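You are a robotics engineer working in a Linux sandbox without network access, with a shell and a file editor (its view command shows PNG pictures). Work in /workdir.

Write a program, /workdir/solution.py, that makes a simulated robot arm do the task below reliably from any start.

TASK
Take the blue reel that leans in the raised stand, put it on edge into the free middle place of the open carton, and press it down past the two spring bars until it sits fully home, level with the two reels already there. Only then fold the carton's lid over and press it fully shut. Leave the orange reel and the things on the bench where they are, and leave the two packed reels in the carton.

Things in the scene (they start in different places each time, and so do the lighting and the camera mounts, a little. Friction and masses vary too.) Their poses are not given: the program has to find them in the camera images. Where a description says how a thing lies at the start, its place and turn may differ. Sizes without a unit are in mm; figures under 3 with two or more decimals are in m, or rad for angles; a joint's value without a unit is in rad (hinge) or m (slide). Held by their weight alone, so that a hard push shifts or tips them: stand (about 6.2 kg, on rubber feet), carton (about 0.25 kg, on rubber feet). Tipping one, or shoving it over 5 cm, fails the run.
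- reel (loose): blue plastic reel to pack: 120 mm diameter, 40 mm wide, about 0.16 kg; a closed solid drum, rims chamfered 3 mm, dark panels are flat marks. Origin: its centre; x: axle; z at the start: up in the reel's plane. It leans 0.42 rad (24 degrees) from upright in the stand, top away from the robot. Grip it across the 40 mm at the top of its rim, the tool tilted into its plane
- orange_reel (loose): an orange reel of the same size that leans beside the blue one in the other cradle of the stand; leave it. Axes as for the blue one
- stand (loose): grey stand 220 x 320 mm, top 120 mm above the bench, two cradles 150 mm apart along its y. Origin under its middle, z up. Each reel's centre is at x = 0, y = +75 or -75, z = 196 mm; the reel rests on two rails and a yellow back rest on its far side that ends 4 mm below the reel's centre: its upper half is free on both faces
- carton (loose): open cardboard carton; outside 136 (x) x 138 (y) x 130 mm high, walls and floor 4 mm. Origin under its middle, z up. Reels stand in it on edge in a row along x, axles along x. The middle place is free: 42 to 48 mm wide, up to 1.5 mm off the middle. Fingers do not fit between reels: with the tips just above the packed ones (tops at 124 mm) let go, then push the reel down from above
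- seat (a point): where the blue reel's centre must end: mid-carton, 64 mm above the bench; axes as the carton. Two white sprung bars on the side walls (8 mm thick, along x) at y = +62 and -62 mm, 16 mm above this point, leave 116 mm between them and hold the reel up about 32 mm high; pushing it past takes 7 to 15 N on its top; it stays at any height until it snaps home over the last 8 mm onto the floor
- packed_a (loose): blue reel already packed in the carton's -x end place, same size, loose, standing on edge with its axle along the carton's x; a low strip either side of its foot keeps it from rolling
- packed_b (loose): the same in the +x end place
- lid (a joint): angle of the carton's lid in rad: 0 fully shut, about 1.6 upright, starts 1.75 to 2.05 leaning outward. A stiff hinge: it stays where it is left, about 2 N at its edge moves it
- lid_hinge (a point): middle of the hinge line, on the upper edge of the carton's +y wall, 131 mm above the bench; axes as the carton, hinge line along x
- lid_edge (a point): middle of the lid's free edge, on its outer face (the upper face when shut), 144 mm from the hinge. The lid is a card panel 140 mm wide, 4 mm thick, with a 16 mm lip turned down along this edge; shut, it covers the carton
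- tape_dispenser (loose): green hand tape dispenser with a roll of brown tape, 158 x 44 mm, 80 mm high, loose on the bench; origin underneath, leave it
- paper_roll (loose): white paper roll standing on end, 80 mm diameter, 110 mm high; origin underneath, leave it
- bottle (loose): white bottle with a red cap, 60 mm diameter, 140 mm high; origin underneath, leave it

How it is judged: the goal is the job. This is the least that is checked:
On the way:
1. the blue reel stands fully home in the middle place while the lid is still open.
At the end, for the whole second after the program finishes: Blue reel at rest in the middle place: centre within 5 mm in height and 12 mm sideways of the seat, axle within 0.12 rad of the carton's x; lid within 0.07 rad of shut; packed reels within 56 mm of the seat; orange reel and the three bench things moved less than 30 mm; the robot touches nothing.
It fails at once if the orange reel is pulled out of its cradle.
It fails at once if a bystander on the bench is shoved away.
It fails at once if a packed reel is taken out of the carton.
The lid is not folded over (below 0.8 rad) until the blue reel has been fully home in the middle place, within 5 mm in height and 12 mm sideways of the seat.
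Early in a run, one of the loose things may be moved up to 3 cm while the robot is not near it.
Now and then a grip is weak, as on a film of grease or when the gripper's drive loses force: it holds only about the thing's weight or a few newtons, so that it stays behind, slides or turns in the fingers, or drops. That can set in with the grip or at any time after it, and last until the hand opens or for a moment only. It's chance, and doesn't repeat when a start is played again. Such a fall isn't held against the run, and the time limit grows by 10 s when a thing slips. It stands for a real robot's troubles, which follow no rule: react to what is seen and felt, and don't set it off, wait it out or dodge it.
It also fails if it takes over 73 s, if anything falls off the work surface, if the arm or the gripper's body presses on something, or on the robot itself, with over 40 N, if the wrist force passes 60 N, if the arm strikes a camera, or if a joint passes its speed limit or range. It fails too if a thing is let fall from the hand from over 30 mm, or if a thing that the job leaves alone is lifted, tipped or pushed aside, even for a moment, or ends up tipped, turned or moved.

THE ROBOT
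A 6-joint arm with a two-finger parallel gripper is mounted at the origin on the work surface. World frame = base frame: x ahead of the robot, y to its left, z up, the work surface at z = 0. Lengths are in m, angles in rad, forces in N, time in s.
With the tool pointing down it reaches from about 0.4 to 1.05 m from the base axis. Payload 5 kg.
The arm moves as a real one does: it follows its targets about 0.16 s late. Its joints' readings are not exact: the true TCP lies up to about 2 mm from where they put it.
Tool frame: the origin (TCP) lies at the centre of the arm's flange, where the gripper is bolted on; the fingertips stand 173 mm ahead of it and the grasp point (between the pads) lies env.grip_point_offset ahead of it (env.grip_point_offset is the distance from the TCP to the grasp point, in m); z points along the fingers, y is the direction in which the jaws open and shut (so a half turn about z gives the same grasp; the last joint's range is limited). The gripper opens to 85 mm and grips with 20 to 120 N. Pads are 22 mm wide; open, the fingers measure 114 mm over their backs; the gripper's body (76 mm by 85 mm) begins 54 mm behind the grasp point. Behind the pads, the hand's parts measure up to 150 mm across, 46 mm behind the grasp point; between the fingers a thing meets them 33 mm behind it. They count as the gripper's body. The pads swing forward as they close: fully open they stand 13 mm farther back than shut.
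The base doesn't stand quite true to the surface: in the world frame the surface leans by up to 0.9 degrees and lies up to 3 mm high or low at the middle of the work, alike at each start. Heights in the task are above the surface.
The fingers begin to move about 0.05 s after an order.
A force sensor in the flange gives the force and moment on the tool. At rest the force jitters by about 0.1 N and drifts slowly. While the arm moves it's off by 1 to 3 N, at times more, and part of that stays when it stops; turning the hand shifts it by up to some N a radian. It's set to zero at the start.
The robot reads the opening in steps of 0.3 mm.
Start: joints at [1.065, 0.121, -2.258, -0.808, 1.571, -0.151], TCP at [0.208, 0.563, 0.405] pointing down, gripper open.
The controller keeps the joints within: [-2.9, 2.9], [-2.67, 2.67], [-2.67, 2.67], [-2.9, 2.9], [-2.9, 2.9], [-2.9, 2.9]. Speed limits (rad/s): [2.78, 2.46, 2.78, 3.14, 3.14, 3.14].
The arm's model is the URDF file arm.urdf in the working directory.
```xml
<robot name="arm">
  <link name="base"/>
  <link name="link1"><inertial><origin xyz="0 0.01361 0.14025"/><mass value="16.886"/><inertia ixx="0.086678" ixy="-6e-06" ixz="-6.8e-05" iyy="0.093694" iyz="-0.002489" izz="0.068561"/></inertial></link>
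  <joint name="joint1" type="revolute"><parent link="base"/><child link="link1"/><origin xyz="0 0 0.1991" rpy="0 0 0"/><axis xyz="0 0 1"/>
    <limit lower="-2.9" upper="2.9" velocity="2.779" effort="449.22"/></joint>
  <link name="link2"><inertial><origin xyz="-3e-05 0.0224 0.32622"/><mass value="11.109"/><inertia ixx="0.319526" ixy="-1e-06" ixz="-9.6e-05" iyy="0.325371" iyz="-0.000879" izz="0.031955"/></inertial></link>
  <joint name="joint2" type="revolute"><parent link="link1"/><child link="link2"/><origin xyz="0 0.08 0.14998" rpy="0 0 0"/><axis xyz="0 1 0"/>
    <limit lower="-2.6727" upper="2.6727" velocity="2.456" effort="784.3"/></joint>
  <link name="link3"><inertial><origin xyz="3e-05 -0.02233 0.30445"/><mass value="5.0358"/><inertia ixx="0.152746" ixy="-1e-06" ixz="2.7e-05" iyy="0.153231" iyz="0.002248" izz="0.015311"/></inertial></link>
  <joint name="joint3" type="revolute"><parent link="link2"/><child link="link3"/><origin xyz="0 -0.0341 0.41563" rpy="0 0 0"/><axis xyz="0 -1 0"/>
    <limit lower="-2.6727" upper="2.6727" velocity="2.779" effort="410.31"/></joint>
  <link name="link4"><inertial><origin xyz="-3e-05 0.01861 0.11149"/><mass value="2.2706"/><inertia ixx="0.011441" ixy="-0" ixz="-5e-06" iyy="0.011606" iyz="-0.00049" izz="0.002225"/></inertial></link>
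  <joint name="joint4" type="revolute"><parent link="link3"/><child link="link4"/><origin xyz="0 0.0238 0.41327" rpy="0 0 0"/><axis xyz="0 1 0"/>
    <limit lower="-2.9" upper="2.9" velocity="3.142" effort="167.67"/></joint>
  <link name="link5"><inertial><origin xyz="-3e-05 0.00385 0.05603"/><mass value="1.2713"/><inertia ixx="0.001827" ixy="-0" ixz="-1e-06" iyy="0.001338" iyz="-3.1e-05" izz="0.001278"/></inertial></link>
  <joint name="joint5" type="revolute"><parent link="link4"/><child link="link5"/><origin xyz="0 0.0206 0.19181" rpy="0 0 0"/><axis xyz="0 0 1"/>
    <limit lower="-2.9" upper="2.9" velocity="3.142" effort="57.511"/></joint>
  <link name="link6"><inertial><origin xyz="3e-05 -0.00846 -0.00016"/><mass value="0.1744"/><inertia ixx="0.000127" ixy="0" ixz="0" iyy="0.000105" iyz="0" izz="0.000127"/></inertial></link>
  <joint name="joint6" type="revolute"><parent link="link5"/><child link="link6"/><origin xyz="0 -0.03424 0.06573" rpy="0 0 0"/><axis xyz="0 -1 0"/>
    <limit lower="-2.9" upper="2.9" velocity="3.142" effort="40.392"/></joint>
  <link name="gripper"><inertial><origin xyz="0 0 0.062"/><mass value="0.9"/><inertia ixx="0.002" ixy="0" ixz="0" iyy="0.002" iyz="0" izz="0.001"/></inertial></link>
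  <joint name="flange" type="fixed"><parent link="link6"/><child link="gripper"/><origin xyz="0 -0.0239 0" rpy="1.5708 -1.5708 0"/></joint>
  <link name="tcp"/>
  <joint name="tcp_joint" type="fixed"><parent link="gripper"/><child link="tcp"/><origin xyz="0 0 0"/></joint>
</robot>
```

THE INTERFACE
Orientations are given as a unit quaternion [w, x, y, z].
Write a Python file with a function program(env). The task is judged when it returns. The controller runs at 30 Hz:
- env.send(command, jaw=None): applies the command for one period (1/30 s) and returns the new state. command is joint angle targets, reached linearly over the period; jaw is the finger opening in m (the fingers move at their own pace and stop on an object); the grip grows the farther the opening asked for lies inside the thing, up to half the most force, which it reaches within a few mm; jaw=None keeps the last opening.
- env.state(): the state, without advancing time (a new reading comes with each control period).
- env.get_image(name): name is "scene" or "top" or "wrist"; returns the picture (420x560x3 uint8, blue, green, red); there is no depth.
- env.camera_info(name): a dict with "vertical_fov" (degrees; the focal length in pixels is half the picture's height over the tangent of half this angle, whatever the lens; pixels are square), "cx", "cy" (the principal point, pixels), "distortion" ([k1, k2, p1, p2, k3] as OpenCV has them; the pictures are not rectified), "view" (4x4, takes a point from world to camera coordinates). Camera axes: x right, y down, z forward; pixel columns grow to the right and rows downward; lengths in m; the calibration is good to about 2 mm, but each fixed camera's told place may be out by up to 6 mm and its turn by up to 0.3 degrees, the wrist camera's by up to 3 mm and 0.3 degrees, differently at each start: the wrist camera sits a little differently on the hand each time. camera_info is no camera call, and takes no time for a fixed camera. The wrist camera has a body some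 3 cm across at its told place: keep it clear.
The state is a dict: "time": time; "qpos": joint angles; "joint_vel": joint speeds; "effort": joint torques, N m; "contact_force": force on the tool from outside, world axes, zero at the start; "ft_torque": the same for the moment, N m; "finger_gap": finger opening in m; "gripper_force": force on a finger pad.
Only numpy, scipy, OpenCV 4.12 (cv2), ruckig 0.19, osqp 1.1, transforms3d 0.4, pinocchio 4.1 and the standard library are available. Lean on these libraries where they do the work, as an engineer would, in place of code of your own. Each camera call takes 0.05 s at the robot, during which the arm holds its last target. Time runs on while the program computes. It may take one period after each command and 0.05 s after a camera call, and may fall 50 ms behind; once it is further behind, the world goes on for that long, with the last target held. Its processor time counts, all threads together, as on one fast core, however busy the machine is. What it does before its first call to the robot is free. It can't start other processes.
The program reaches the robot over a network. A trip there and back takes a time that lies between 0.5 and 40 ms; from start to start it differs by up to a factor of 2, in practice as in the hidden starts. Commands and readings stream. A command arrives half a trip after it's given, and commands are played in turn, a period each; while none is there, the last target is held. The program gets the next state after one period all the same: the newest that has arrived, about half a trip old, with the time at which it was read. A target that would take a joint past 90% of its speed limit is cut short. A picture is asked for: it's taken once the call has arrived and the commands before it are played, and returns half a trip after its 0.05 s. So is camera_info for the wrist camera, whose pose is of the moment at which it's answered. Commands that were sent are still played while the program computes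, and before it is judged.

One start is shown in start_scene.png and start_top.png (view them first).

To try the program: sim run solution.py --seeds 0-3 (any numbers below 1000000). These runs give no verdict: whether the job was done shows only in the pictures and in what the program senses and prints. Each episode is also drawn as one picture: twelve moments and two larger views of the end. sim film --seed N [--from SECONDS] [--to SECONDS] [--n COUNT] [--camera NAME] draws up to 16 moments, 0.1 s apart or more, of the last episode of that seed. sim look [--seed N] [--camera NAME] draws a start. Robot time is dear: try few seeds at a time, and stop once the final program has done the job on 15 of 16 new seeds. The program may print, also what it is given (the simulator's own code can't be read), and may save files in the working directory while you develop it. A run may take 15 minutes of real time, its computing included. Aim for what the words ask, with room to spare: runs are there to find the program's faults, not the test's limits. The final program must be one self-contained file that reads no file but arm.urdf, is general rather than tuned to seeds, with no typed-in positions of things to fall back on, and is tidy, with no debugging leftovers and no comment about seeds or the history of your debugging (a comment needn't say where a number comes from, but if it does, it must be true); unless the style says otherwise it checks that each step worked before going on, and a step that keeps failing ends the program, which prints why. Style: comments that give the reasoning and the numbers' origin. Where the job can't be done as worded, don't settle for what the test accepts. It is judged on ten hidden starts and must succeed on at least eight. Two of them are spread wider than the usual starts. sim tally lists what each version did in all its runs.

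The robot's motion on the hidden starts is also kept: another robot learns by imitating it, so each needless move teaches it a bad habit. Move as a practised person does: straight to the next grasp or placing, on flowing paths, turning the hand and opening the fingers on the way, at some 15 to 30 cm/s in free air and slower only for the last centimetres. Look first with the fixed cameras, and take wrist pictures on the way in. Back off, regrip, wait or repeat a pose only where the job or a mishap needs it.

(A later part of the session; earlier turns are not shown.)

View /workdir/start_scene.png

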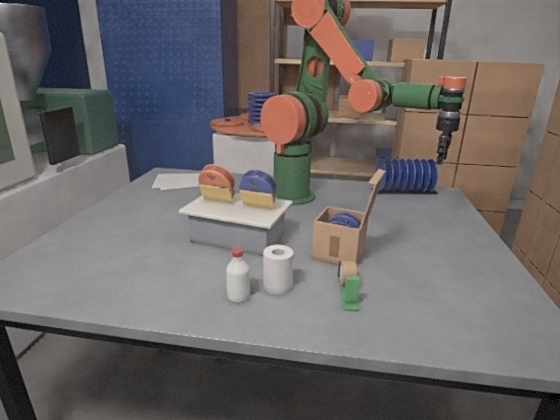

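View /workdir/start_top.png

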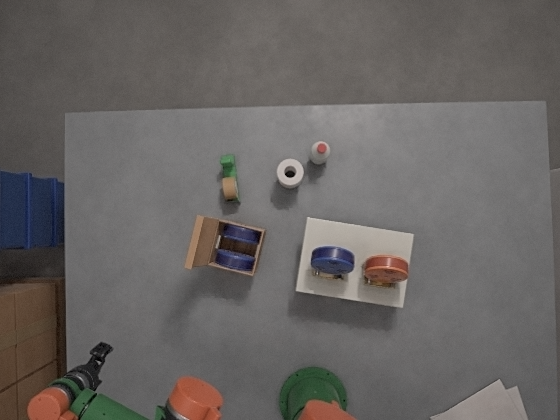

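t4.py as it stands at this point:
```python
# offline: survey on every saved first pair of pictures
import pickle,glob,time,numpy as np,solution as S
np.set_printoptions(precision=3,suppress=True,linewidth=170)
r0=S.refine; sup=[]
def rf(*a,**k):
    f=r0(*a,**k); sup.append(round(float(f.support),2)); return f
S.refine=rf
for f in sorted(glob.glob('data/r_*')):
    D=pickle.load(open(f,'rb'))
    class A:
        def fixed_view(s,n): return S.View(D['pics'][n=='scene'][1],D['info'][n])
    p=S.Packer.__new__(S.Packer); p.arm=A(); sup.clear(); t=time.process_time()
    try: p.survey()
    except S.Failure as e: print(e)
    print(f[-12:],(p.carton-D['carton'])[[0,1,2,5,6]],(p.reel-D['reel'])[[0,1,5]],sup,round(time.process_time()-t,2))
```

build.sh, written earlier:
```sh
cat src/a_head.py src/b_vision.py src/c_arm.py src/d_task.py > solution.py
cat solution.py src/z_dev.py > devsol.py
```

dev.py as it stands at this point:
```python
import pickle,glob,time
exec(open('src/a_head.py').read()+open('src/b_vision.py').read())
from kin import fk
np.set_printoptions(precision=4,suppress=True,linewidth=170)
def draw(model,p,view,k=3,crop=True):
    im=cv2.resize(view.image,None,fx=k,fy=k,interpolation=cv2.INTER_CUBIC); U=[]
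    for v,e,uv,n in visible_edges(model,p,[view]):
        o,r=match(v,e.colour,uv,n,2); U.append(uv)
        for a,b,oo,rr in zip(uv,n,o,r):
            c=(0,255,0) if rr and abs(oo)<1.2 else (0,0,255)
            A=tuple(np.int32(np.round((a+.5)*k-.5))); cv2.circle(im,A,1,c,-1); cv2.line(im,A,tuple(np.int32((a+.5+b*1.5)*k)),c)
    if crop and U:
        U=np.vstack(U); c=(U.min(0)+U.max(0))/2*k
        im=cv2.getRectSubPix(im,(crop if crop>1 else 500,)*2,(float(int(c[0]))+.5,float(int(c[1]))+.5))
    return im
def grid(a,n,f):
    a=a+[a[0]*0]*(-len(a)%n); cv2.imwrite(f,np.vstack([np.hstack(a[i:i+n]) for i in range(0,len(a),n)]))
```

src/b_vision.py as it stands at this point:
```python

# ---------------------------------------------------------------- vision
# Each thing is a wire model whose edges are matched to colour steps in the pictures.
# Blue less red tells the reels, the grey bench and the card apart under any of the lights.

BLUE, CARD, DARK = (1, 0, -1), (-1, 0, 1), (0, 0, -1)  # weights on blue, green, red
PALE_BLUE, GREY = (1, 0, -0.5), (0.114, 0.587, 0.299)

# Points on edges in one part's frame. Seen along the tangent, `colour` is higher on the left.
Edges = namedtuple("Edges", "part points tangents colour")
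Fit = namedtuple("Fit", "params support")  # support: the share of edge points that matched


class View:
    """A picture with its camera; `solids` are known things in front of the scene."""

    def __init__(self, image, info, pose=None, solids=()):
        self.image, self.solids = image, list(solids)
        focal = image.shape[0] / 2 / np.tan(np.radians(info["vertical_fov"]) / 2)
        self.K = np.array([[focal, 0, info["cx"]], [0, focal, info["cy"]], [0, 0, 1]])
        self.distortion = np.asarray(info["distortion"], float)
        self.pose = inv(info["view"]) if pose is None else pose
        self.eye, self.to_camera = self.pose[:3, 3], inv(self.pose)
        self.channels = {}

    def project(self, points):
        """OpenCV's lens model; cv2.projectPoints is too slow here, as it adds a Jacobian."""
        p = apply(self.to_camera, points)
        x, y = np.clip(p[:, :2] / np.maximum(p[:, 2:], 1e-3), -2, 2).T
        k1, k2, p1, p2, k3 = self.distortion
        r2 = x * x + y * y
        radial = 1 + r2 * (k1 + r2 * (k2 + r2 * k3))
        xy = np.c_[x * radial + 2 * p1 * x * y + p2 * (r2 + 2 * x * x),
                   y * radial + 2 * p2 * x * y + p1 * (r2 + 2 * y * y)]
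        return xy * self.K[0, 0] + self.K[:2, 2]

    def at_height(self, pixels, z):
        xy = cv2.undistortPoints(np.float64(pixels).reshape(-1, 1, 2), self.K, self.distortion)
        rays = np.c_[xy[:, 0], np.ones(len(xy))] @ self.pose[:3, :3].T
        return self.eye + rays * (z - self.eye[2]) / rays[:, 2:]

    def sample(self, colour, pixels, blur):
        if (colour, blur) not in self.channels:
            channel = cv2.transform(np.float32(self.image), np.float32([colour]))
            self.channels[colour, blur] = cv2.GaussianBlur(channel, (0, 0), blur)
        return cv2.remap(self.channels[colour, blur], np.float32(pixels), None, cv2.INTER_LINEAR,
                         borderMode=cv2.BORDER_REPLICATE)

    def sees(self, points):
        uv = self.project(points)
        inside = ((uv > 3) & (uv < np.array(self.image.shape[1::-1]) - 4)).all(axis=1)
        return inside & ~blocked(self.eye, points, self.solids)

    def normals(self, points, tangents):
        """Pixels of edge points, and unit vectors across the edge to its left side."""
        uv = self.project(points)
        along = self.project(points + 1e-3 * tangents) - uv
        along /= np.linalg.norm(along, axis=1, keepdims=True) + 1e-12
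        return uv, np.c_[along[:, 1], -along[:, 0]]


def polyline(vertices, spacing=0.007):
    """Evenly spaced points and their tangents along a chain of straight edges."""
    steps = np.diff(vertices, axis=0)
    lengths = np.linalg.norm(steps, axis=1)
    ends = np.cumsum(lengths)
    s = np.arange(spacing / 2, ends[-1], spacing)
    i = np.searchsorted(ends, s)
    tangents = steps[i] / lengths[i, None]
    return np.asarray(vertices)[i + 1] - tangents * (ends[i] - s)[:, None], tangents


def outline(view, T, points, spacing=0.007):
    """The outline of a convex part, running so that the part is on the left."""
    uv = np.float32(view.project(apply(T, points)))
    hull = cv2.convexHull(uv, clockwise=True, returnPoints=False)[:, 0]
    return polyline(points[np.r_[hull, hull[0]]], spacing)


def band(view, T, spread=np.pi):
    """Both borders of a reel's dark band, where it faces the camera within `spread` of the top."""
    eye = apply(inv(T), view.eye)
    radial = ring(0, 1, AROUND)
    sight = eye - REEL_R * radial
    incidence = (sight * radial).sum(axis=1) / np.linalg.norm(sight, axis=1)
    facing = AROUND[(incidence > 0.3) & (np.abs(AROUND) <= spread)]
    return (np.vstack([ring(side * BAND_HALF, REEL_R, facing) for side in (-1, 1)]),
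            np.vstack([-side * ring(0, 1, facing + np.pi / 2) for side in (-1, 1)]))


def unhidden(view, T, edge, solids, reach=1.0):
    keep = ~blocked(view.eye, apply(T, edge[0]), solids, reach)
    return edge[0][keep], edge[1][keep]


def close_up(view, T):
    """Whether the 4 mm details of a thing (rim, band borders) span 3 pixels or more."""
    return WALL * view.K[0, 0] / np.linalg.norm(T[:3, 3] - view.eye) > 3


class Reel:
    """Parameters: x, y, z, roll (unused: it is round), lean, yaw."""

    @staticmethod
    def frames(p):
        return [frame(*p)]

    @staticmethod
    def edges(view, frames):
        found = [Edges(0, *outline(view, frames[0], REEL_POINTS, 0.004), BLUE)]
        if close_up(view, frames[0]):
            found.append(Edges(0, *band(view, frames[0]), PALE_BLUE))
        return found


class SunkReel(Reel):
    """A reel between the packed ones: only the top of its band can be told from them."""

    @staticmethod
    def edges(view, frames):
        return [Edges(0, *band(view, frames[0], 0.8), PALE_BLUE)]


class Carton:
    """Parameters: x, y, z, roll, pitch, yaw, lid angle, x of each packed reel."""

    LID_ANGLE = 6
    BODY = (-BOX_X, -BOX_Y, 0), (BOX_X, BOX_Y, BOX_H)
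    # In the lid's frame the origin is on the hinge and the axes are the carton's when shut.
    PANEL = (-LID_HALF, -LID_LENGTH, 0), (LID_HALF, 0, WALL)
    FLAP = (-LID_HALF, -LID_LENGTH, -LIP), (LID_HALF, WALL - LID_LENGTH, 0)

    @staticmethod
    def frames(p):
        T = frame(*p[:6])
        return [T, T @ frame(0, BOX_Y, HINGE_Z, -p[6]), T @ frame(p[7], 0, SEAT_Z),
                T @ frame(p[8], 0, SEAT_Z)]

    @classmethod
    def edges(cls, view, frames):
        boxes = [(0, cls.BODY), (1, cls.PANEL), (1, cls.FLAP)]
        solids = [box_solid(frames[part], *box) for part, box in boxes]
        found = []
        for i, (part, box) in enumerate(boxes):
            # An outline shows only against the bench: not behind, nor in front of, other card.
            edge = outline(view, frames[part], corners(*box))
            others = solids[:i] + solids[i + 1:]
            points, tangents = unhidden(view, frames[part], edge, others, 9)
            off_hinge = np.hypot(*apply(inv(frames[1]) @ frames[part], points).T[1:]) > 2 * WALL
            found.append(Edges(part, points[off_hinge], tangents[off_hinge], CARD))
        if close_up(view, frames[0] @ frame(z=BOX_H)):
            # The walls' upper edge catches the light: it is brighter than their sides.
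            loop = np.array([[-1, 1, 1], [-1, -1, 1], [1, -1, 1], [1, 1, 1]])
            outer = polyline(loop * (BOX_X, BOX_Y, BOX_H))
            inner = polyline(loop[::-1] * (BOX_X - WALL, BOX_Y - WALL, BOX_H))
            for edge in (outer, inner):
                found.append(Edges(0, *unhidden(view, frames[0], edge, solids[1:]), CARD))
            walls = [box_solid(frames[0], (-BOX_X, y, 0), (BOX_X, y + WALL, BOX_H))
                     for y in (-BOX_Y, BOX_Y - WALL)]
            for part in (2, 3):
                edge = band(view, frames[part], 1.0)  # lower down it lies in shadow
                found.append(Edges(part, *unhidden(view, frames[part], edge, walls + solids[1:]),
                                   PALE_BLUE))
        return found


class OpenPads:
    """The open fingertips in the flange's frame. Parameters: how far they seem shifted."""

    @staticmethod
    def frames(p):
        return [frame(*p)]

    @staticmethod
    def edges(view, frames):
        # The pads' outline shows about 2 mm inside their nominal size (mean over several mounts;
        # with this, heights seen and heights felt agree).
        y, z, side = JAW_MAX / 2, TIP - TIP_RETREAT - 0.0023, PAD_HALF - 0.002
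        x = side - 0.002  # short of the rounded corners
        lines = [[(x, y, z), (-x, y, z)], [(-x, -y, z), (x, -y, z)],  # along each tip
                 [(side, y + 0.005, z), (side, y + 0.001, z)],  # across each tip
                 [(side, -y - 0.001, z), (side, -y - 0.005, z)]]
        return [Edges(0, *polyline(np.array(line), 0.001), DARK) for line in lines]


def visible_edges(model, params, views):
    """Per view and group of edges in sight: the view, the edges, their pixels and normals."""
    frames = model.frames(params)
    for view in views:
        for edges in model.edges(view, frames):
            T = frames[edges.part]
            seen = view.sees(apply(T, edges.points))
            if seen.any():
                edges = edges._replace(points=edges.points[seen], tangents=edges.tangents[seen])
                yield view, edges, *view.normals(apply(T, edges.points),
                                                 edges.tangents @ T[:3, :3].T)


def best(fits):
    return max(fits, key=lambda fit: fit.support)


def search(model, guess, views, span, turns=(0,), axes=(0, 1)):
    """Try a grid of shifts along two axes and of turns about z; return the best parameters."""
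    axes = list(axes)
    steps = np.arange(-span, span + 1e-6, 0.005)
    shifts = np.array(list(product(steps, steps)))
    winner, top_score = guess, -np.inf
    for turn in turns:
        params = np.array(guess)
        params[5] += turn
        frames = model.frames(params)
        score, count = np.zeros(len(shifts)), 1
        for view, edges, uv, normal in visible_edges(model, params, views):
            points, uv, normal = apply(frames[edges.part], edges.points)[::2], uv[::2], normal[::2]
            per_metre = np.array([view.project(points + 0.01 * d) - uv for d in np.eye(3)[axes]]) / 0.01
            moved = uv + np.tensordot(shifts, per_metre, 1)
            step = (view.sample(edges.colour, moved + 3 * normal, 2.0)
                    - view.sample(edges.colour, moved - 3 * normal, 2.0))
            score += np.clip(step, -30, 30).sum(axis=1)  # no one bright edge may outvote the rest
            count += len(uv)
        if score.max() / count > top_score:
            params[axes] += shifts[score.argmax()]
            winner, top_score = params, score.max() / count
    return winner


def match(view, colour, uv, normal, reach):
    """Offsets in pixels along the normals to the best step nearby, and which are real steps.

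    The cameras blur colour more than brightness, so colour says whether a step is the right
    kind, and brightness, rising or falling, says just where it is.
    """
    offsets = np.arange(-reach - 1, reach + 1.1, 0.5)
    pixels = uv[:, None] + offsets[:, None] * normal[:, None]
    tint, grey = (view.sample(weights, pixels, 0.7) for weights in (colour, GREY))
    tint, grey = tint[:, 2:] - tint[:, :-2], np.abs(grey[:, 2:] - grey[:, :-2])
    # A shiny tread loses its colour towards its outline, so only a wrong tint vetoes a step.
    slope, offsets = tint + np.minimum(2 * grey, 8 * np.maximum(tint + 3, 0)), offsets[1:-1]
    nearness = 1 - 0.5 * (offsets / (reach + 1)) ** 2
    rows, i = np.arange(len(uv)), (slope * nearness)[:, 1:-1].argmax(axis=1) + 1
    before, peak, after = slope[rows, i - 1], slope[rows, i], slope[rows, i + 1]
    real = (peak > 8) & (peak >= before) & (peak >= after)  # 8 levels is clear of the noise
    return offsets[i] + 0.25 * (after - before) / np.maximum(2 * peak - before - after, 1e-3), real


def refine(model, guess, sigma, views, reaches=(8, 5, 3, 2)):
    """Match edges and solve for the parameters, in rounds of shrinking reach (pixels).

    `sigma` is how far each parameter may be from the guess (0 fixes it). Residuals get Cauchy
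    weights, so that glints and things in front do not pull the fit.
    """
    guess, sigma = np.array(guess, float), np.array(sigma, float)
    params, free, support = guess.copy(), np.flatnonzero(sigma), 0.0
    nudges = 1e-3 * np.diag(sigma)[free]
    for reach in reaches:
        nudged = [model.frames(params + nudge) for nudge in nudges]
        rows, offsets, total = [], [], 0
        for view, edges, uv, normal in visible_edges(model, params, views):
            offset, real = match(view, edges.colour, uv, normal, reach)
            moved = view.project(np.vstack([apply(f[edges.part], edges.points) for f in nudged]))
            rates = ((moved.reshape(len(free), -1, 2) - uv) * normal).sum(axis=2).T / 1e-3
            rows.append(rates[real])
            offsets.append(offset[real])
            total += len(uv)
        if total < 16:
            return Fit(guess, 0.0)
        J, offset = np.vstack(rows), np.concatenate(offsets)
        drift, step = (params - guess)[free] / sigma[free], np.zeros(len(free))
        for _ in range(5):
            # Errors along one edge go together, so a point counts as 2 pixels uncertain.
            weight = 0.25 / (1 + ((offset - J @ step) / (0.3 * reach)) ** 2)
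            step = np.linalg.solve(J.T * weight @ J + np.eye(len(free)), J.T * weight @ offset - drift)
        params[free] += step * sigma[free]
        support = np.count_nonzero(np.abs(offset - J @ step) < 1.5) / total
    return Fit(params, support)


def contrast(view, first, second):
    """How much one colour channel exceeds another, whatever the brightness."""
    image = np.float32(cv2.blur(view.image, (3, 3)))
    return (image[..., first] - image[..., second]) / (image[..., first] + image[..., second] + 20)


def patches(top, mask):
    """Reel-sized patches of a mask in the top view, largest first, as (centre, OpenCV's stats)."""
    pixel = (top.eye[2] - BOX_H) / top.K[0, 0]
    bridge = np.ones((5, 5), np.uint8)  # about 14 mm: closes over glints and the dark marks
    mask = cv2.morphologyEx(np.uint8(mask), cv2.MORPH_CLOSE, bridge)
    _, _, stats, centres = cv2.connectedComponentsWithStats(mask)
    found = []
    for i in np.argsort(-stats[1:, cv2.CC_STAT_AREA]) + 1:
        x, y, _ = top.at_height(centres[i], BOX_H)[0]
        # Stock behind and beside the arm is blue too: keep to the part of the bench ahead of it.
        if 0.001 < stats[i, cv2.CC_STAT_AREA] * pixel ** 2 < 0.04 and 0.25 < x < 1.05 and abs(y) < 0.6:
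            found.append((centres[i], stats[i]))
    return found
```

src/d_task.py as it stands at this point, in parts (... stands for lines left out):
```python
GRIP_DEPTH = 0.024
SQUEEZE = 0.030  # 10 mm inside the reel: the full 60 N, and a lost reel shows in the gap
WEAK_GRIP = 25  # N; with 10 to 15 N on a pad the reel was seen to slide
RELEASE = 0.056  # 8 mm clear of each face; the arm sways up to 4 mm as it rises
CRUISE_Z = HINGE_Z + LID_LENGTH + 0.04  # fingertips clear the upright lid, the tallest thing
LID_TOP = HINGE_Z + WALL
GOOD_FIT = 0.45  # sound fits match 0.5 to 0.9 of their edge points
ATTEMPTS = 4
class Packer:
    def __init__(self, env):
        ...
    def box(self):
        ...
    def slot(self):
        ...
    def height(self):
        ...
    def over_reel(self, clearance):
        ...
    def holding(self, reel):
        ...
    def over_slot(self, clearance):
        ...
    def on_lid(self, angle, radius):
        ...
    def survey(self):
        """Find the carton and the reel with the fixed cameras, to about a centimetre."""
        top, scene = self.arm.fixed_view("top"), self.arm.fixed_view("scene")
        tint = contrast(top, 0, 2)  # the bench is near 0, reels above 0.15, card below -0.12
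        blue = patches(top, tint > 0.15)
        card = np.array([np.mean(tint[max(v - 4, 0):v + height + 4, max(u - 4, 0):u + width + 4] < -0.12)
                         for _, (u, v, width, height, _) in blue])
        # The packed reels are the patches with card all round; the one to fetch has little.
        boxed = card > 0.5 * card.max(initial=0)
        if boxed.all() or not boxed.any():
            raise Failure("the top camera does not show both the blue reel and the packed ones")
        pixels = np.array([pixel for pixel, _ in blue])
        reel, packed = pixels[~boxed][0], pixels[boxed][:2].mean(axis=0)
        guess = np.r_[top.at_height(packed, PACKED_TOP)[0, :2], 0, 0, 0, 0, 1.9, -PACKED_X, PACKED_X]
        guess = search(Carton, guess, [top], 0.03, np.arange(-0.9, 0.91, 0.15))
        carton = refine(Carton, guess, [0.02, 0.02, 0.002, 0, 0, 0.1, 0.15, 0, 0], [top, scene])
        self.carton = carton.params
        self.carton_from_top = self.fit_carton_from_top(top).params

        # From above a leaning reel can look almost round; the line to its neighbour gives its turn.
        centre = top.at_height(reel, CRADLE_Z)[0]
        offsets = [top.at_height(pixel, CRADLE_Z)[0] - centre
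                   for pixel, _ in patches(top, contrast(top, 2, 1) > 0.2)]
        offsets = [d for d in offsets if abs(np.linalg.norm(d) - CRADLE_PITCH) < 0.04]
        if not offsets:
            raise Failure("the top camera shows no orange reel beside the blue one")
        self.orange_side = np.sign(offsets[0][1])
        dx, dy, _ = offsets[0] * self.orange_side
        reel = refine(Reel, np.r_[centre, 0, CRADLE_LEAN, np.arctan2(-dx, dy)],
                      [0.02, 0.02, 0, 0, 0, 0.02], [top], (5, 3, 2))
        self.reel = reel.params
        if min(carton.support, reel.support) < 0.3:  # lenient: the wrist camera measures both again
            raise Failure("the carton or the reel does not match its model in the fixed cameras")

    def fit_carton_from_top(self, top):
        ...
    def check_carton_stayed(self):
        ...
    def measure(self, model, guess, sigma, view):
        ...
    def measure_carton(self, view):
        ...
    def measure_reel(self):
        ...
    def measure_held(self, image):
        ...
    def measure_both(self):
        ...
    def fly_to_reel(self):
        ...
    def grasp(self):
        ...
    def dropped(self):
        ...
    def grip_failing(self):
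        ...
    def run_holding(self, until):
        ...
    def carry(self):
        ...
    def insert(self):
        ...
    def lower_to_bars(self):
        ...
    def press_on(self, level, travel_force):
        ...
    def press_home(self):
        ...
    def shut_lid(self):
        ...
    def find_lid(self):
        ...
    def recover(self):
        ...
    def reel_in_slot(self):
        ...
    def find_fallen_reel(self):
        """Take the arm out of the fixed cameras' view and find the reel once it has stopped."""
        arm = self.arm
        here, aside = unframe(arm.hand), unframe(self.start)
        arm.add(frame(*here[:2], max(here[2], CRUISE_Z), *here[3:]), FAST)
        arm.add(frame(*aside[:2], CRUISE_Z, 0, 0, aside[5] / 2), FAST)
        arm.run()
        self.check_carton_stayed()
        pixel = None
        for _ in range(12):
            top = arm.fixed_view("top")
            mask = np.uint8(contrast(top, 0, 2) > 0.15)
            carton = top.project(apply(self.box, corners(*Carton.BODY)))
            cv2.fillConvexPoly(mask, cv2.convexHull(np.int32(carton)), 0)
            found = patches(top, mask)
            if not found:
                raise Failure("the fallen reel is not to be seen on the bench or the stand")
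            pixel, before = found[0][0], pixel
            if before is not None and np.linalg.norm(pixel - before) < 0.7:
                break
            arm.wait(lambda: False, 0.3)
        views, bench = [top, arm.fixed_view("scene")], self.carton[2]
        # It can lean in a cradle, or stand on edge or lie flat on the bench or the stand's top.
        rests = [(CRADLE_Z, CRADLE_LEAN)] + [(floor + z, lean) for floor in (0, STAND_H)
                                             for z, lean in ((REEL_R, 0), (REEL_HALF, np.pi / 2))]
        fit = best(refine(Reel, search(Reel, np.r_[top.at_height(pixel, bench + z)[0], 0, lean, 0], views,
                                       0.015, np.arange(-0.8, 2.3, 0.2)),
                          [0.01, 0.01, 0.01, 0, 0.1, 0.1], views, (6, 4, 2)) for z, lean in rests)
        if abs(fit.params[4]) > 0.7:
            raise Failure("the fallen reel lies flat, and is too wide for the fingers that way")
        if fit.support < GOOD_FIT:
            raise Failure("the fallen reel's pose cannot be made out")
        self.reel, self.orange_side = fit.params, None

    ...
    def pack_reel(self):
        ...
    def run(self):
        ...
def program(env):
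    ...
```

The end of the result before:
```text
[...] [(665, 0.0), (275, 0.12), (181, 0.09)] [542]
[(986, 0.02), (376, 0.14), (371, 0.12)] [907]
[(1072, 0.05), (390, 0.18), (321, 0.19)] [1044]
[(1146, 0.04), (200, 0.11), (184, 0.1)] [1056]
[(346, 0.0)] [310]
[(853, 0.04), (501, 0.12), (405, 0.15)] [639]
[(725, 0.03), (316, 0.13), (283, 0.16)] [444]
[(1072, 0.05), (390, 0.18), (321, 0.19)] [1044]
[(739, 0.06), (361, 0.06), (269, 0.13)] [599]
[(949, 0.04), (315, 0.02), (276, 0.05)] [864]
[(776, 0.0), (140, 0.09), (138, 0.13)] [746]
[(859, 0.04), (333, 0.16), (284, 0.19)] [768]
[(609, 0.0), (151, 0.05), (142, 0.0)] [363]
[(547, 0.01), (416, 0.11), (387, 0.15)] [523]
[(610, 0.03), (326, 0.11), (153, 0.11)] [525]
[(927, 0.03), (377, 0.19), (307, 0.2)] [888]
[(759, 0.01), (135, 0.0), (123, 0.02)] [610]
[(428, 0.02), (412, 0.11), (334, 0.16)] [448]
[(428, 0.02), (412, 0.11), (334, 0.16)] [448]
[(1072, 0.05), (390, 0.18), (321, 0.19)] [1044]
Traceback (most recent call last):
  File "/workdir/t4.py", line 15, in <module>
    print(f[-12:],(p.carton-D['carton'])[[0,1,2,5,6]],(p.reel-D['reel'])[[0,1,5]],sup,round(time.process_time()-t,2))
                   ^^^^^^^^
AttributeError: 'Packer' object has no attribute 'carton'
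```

```bash
cd /workdir; for s in 20 21 22 23 24 25 26 27 28 29 30 31; do sim look --seed $s --camera top >/dev/null; done; python - <<'E'
import glob,pickle,numpy as np,solution as S,cv2
ims=[]
for k in ('6834.353','7314.295','7311.833','7305.778','7630.473','7466.584'):
    ims.append(pickle.load(open(glob.glob(f'data/r_*{k}.pkl')[0],'rb'))['pics'][0][1])
rows=[]
class V: pass
for im in ims:
    v=V(); v.image=im; t=S.contrast(v,0,2); bg=S.contrast(v,0,1); o=S.contrast(v,2,1); c=np.s_[160:320,130:450]
    def col(t,ths):
        m=np.zeros(im.shape,np.uint8)+100
        for th,cc in ths: m[(t>th) if th>0 else (t<th)]=cc
        return m[c]
    print(np.median(t[c]),np.median(bg[c]))
    rows.append(np.hstack([im[c],col(t,[(.07,(255,255,0)),(.15,(255,0,0)),(-.08,(0,255,255)),(-.12,(0,100,255))]),col(bg,[(.07,(255,255,0)),(.12,(255,0,0))]),col(o,[(.15,(0,255,255)),(.2,(0,0,255))])]))
cv2.imwrite('m1.png',cv2.resize(np.vstack(rows),None,fx=1.4,fy=1.4))
E
```

View /workdir/m1.png

```text
-0.016260162 -0.00952381
-0.021582734 -0.017699115
-0.032520324 -0.012345679
-0.0064935065 -0.004219409
-0.009966778 0.0
-0.027027028 -0.007874016
```

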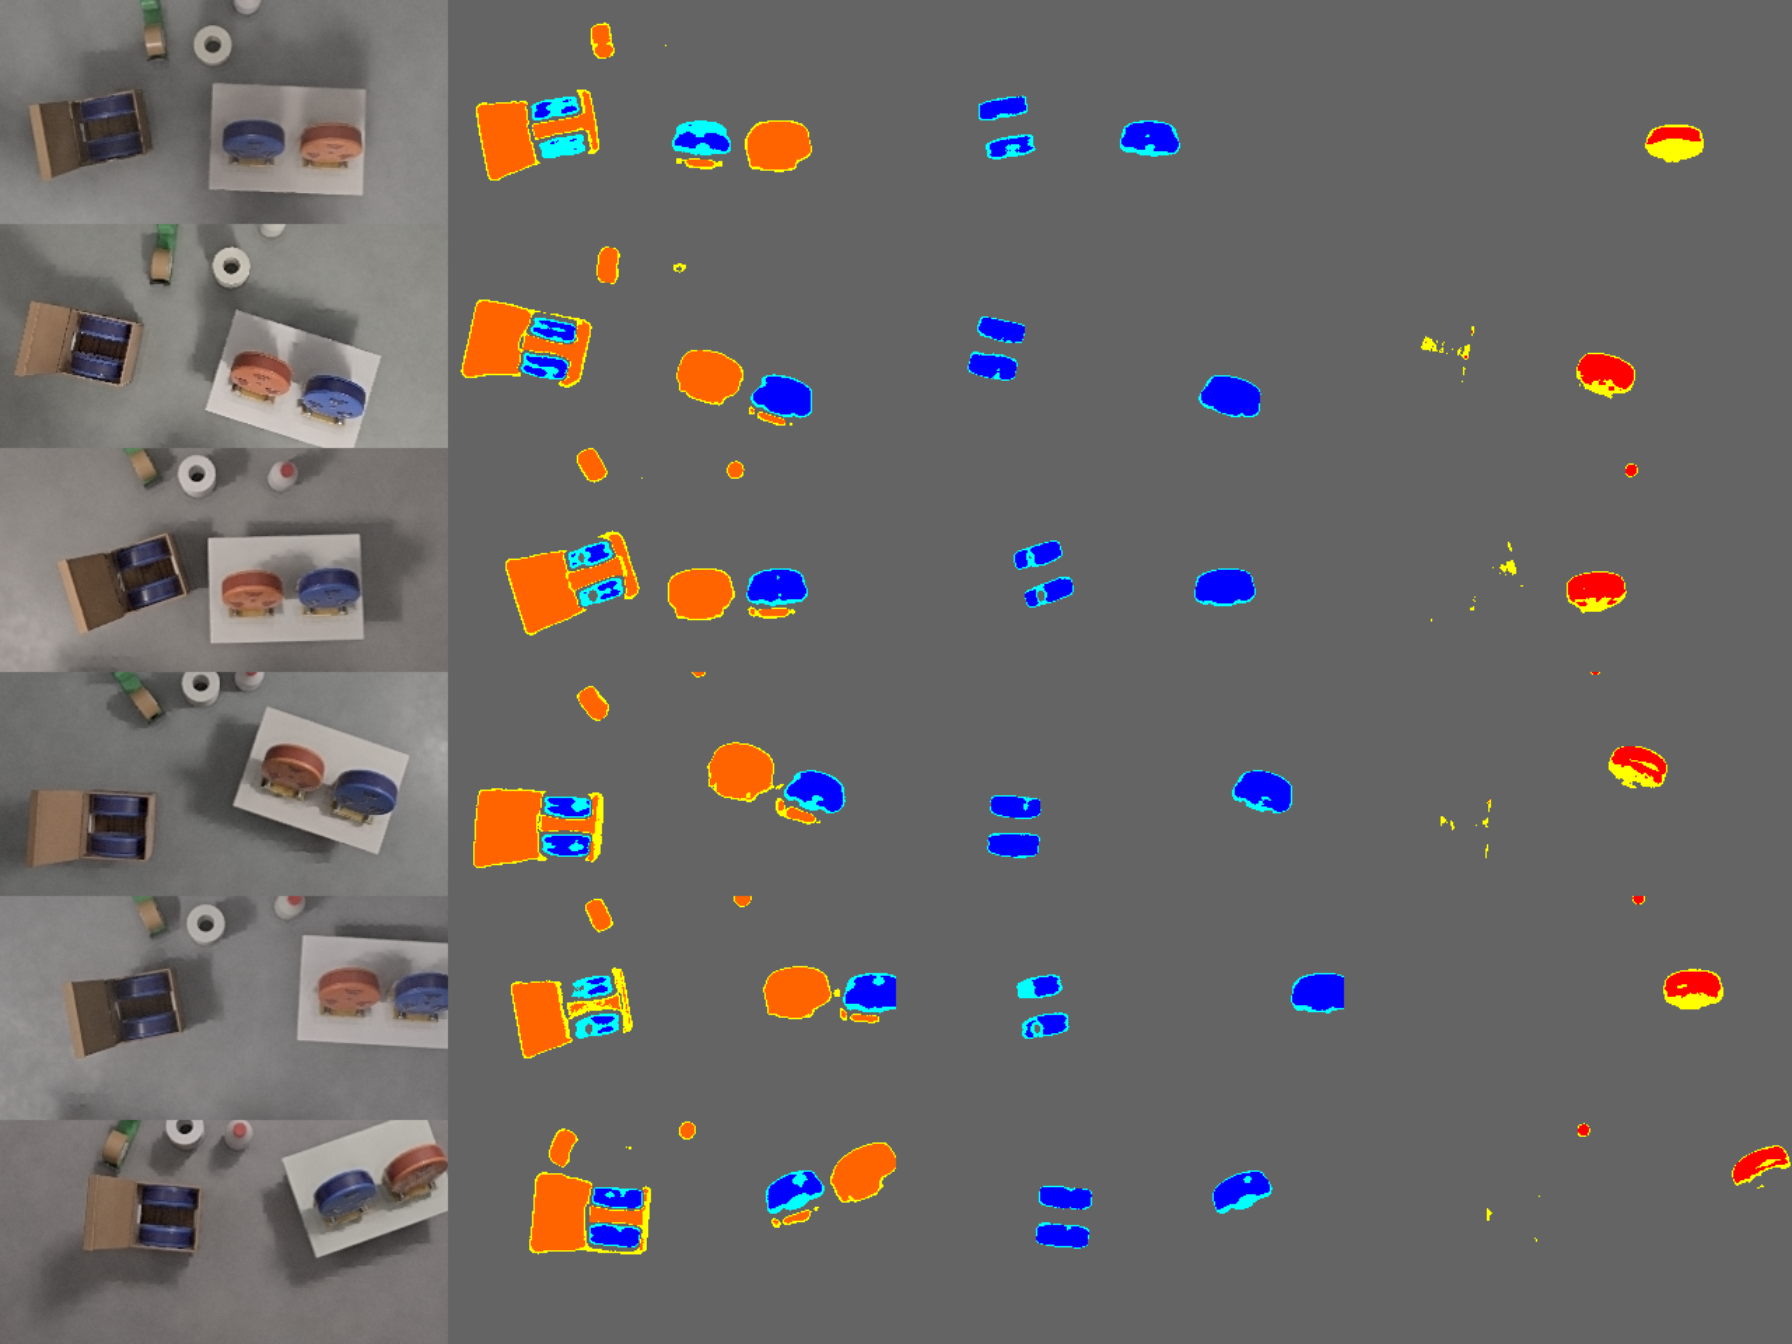

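```bash
cd /workdir; python - <<'E'
def rep(a,b):
    global s
    assert s.count(a)==1,a
    s=s.replace(a,b)
s=open('src/b_vision.py').read()
s=s[:s.index("def contrast(")]+'''def blue_mask(view):
    return contrast(view, 0) > 0.07  # blue reels read 0.1 and more, the bench within 0.03 of zero


def orange_mask(view):
    return contrast(view, 2) > 0.15  # the orange reel reads about 0.2, card only specks above this


def contrast(view, channel):
    """How much a channel exceeds green, whatever the light's brightness and cast."""
    image = np.float32(cv2.blur(view.image, (3, 3)))
    ratio = (image[..., channel] - image[..., 1]) / (image[..., channel] + image[..., 1] + 20)
    return ratio - np.median(ratio[::8, ::8])


def patches(top, mask):
    """The centre pixels of a mask's reel-sized patches in the top view, largest first."""
    pixel_area = ((top.eye[2] - BOX_H) / top.K[0, 0]) ** 2
    mask = cv2.morphologyEx(np.uint8(mask), cv2.MORPH_CLOSE, np.ones((3, 3), np.uint8))
    _, _, stats, centres = cv2.connectedComponentsWithStats(mask)
    areas = stats[:, cv2.CC_STAT_AREA] * pixel_area
    x, y, _ = top.at_height(centres, BOX_H).T
    # From above a reel covers 0.003 to 0.012 m2, less where it glints. The stock behind and beside
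    # the arm has the same colours: keep to the part of the bench within reach ahead of it.
    likely = (areas > 0.0008) & (areas < 0.03) & (x > 0.25) & (x < 1.05) & (np.abs(y) < 0.6)
    return [centres[i] for i in np.argsort(-areas) if likely[i]]

'''
open('src/b_vision.py','w').write(s)
s=open('src/d_task.py').read()
a=s.index("        tint = contrast(top, 0, 2)  #"); b=s.index("        guess = np.r_[top.at_height(packed")
s=s[:a]+'''        blue, orange = patches(top, blue_mask(top)), patches(top, orange_mask(top))
        if len(blue) < 2 or not orange:
            raise Failure("the top camera does not show the blue, the orange and the packed reels")
        # The reel to fetch is the one a cradle's pitch from the orange one; the others are packed.
        centres = top.at_height(blue, CRADLE_Z)
        to_orange = top.at_height(orange[0], CRADLE_Z) - centres
        beside = np.flatnonzero(np.abs(np.linalg.norm(to_orange, axis=1) - CRADLE_PITCH) < 0.03)
        if not len(beside):
            raise Failure("the top camera shows no blue reel beside the orange one")
        centre, to_orange = centres[beside[0]], to_orange[beside[0]]
        packed = np.delete(blue, beside[0], axis=0)[:2].mean(axis=0)

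'''+s[b:]
a=s.index("        centre = top.at_height(reel, CRADLE_Z)[0]"); b=s.index("        reel = refine(Reel, np.r_[centre")
s=s[:a]+'''        self.orange_side = np.sign(to_orange[1])
        dx, dy, _ = to_orange * self.orange_side
'''+s[b:]
rep("np.uint8(contrast(top, 0, 2) > 0.15)","np.uint8(blue_mask(top))")
rep("found[0][0], pixel","found[0], pixel")
rep("search(Carton, guess, [top], 0.03, np.arange(-0.9, 0.91, 0.15))","search(Carton, guess, [top], 0.03, np.arange(-0.9, 0.91, 0.1))")
open('src/d_task.py','w').write(s)
E
sh build.sh; python t4.py | cut -c1-120; python - <<'E'
import glob,pickle,numpy as np,solution as S,cv2
D=pickle.load(open(sorted(glob.glob('data/r_*'))[0],'rb'))
for i in range(14,26):
    top=S.View(cv2.imread(f'pics/look_{i}.png'),D['info']['top']); b=S.patches(top,S.blue_mask(top)); o=S.patches(top,S.orange_mask(top))
    print(len(b),len(o),np.linalg.norm(top.at_height(b,.196)-top.at_height(o[0],.196),axis=1).round(3),[int(S.blue_mask(top)[int(p[1])-22:int(p[1])+22,int(p[0])-25:int(p[0])+25].sum()) for p in b],np.percentile(S.contrast(top,0)[150:330,100:460],[5,50,90]).round(3))
E
```

```text
6624.077.pkl [ 0.005  0.003  0.009 -0.022  1.808] [0.007 0.002 0.001] [0.78, 0.88, 0.79] 0.21
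6774.868.pkl [ 0.001  0.     0.001 -0.008  2.049] [ 0.003 -0.007 -0.015] [0.69, 0.77, 0.79] 0.16
6779.036.pkl [ 0.008  0.005  0.003 -0.002  1.903] [ 0.009 -0.002  0.015] [0.85, 0.72, 0.8] 0.15
6781.734.pkl [-0.002  0.003  0.001 -0.012  1.818] [-0.003  0.005 -0.012] [0.64, 0.84, 0.8] 0.14
6782.347.pkl [-0.001  0.     0.004 -0.018  2.044] [ 0.005  0.    -0.28 ] [0.83, 0.81, 0.77] 0.14
6832.875.pkl [ 0.003 -0.003  0.003 -0.004  1.87 ] [-0.001 -0.002 -0.014] [0.8, 0.83, 0.81] 0.14
6834.353.pkl [ 0.    -0.003  0.001 -0.004  1.817] [ 0.001 -0.007 -0.015] [0.84, 0.91, 0.91] 0.13
6842.682.pkl [-0.001  0.003  0.001 -0.007  1.784] [ 0.001 -0.004  0.04 ] [0.63, 0.7, 0.83] 0.14
6845.037.pkl [ 0.002  0.    -0.001  0.     1.815] [ 0.003 -0.004  0.018] [0.74, 0.82, 0.75] 0.13
7239.736.pkl [-0.002  0.004  0.004 -0.016  0.02 ] [-0.004 -0.002 -0.017] [0.83, 0.81, 0.77] 0.14
7305.778.pkl [ 0.003  0.012  0.001 -0.005 -0.048] [0.002 0.004 0.005] [0.71, 0.84, 0.77] 0.14
7310.429.pkl [ 0.002  0.003  0.001 -0.012 -0.061] [ 0.001 -0.002  0.004] [0.74, 0.84, 0.8] 0.18
7311.833.pkl [ 0.008  0.014  0.004  0.007 -0.082] [0.009 0.    0.002] [0.76, 0.91, 0.77] 0.18
7314.295.pkl [-0.004  0.002  0.003  0.004  0.037] [-0.002 -0.003  0.028] [0.79, 0.84, 0.78] 0.17
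7362.583.pkl [ 0.006  0.004  0.002 -0.002 -0.061] [0.005 0.001 0.016] [0.76, 0.89, 0.87] 0.14
7466.584.pkl [-0.029  0.012  0.001 -0.259 -0.107] [0.001 0.003 0.055] [0.36, 0.34, 0.79] 0.15
7517.138.pkl [ 0.013  0.005  0.001  0.092 -0.001] [ 0.002 -0.001  0.009] [0.51, 0.69, 0.73] 0.16
7602.289.pkl [-0.002  0.005  0.001  0.002 -0.076] [ 0.067 -0.27   0.332] [0.57, 0.85, 0.79] 0.14
7630.473.pkl [-0.001  0.001 -0.     0.001  0.017] [-0.004  0.005  0.027] [0.71, 0.64, 0.72] 0.13
7843.675.pkl [ 0.001  0.     0.001 -0.007 -0.024] [ 0.002 -0.006 -0.012] [0.69, 0.77, 0.79] 0.14
7941.972.pkl [ 0.001  0.     0.002 -0.007 -0.023] [ 0.002 -0.006 -0.011] [0.69, 0.77, 0.79] 0.15
7945.735.pkl [-0.001  0.     0.004 -0.018 -0.01 ] [-0.003  0.     0.022] [0.83, 0.81, 0.77] 0.14
3 1 [0.151 0.569 0.533] [948, 786, 652] [-0.067  0.002  0.006]
3 1 [0.147 0.446 0.464] [1009, 715, 570] [-0.056  0.001  0.004]
3 1 [0.152 0.622 0.613] [1168, 780, 678] [-0.078  0.001  0.005]
3 1 [0.145 0.454 0.451] [955, 759, 655] [-0.054  0.001  0.005]
3 1 [0.151 0.351 0.385] [1164, 613, 524] [-0.07   0.001  0.005]
3 1 [0.147 0.431 0.406] [965, 559, 619] [-0.036  0.     0.004]
3 1 [0.148 0.395 0.371] [1015, 749, 637] [-0.076  0.     0.004]
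3 1 [0.15  0.533 0.507] [1059, 807, 630] [-0.091  0.001  0.006]
3 1 [0.147 0.453 0.449] [1020, 574, 623] [-0.078  0.001  0.005]
3 1 [0.153 0.337 0.304] [1135, 631, 645] [-0.08   0.     0.004]
3 1 [0.154 0.494 0.499] [889, 612, 539] [-0.073  0.002  0.005]
3 1 [0.148 0.245 0.258] [1098, 705, 749] [-0.076  0.004  0.008]
```

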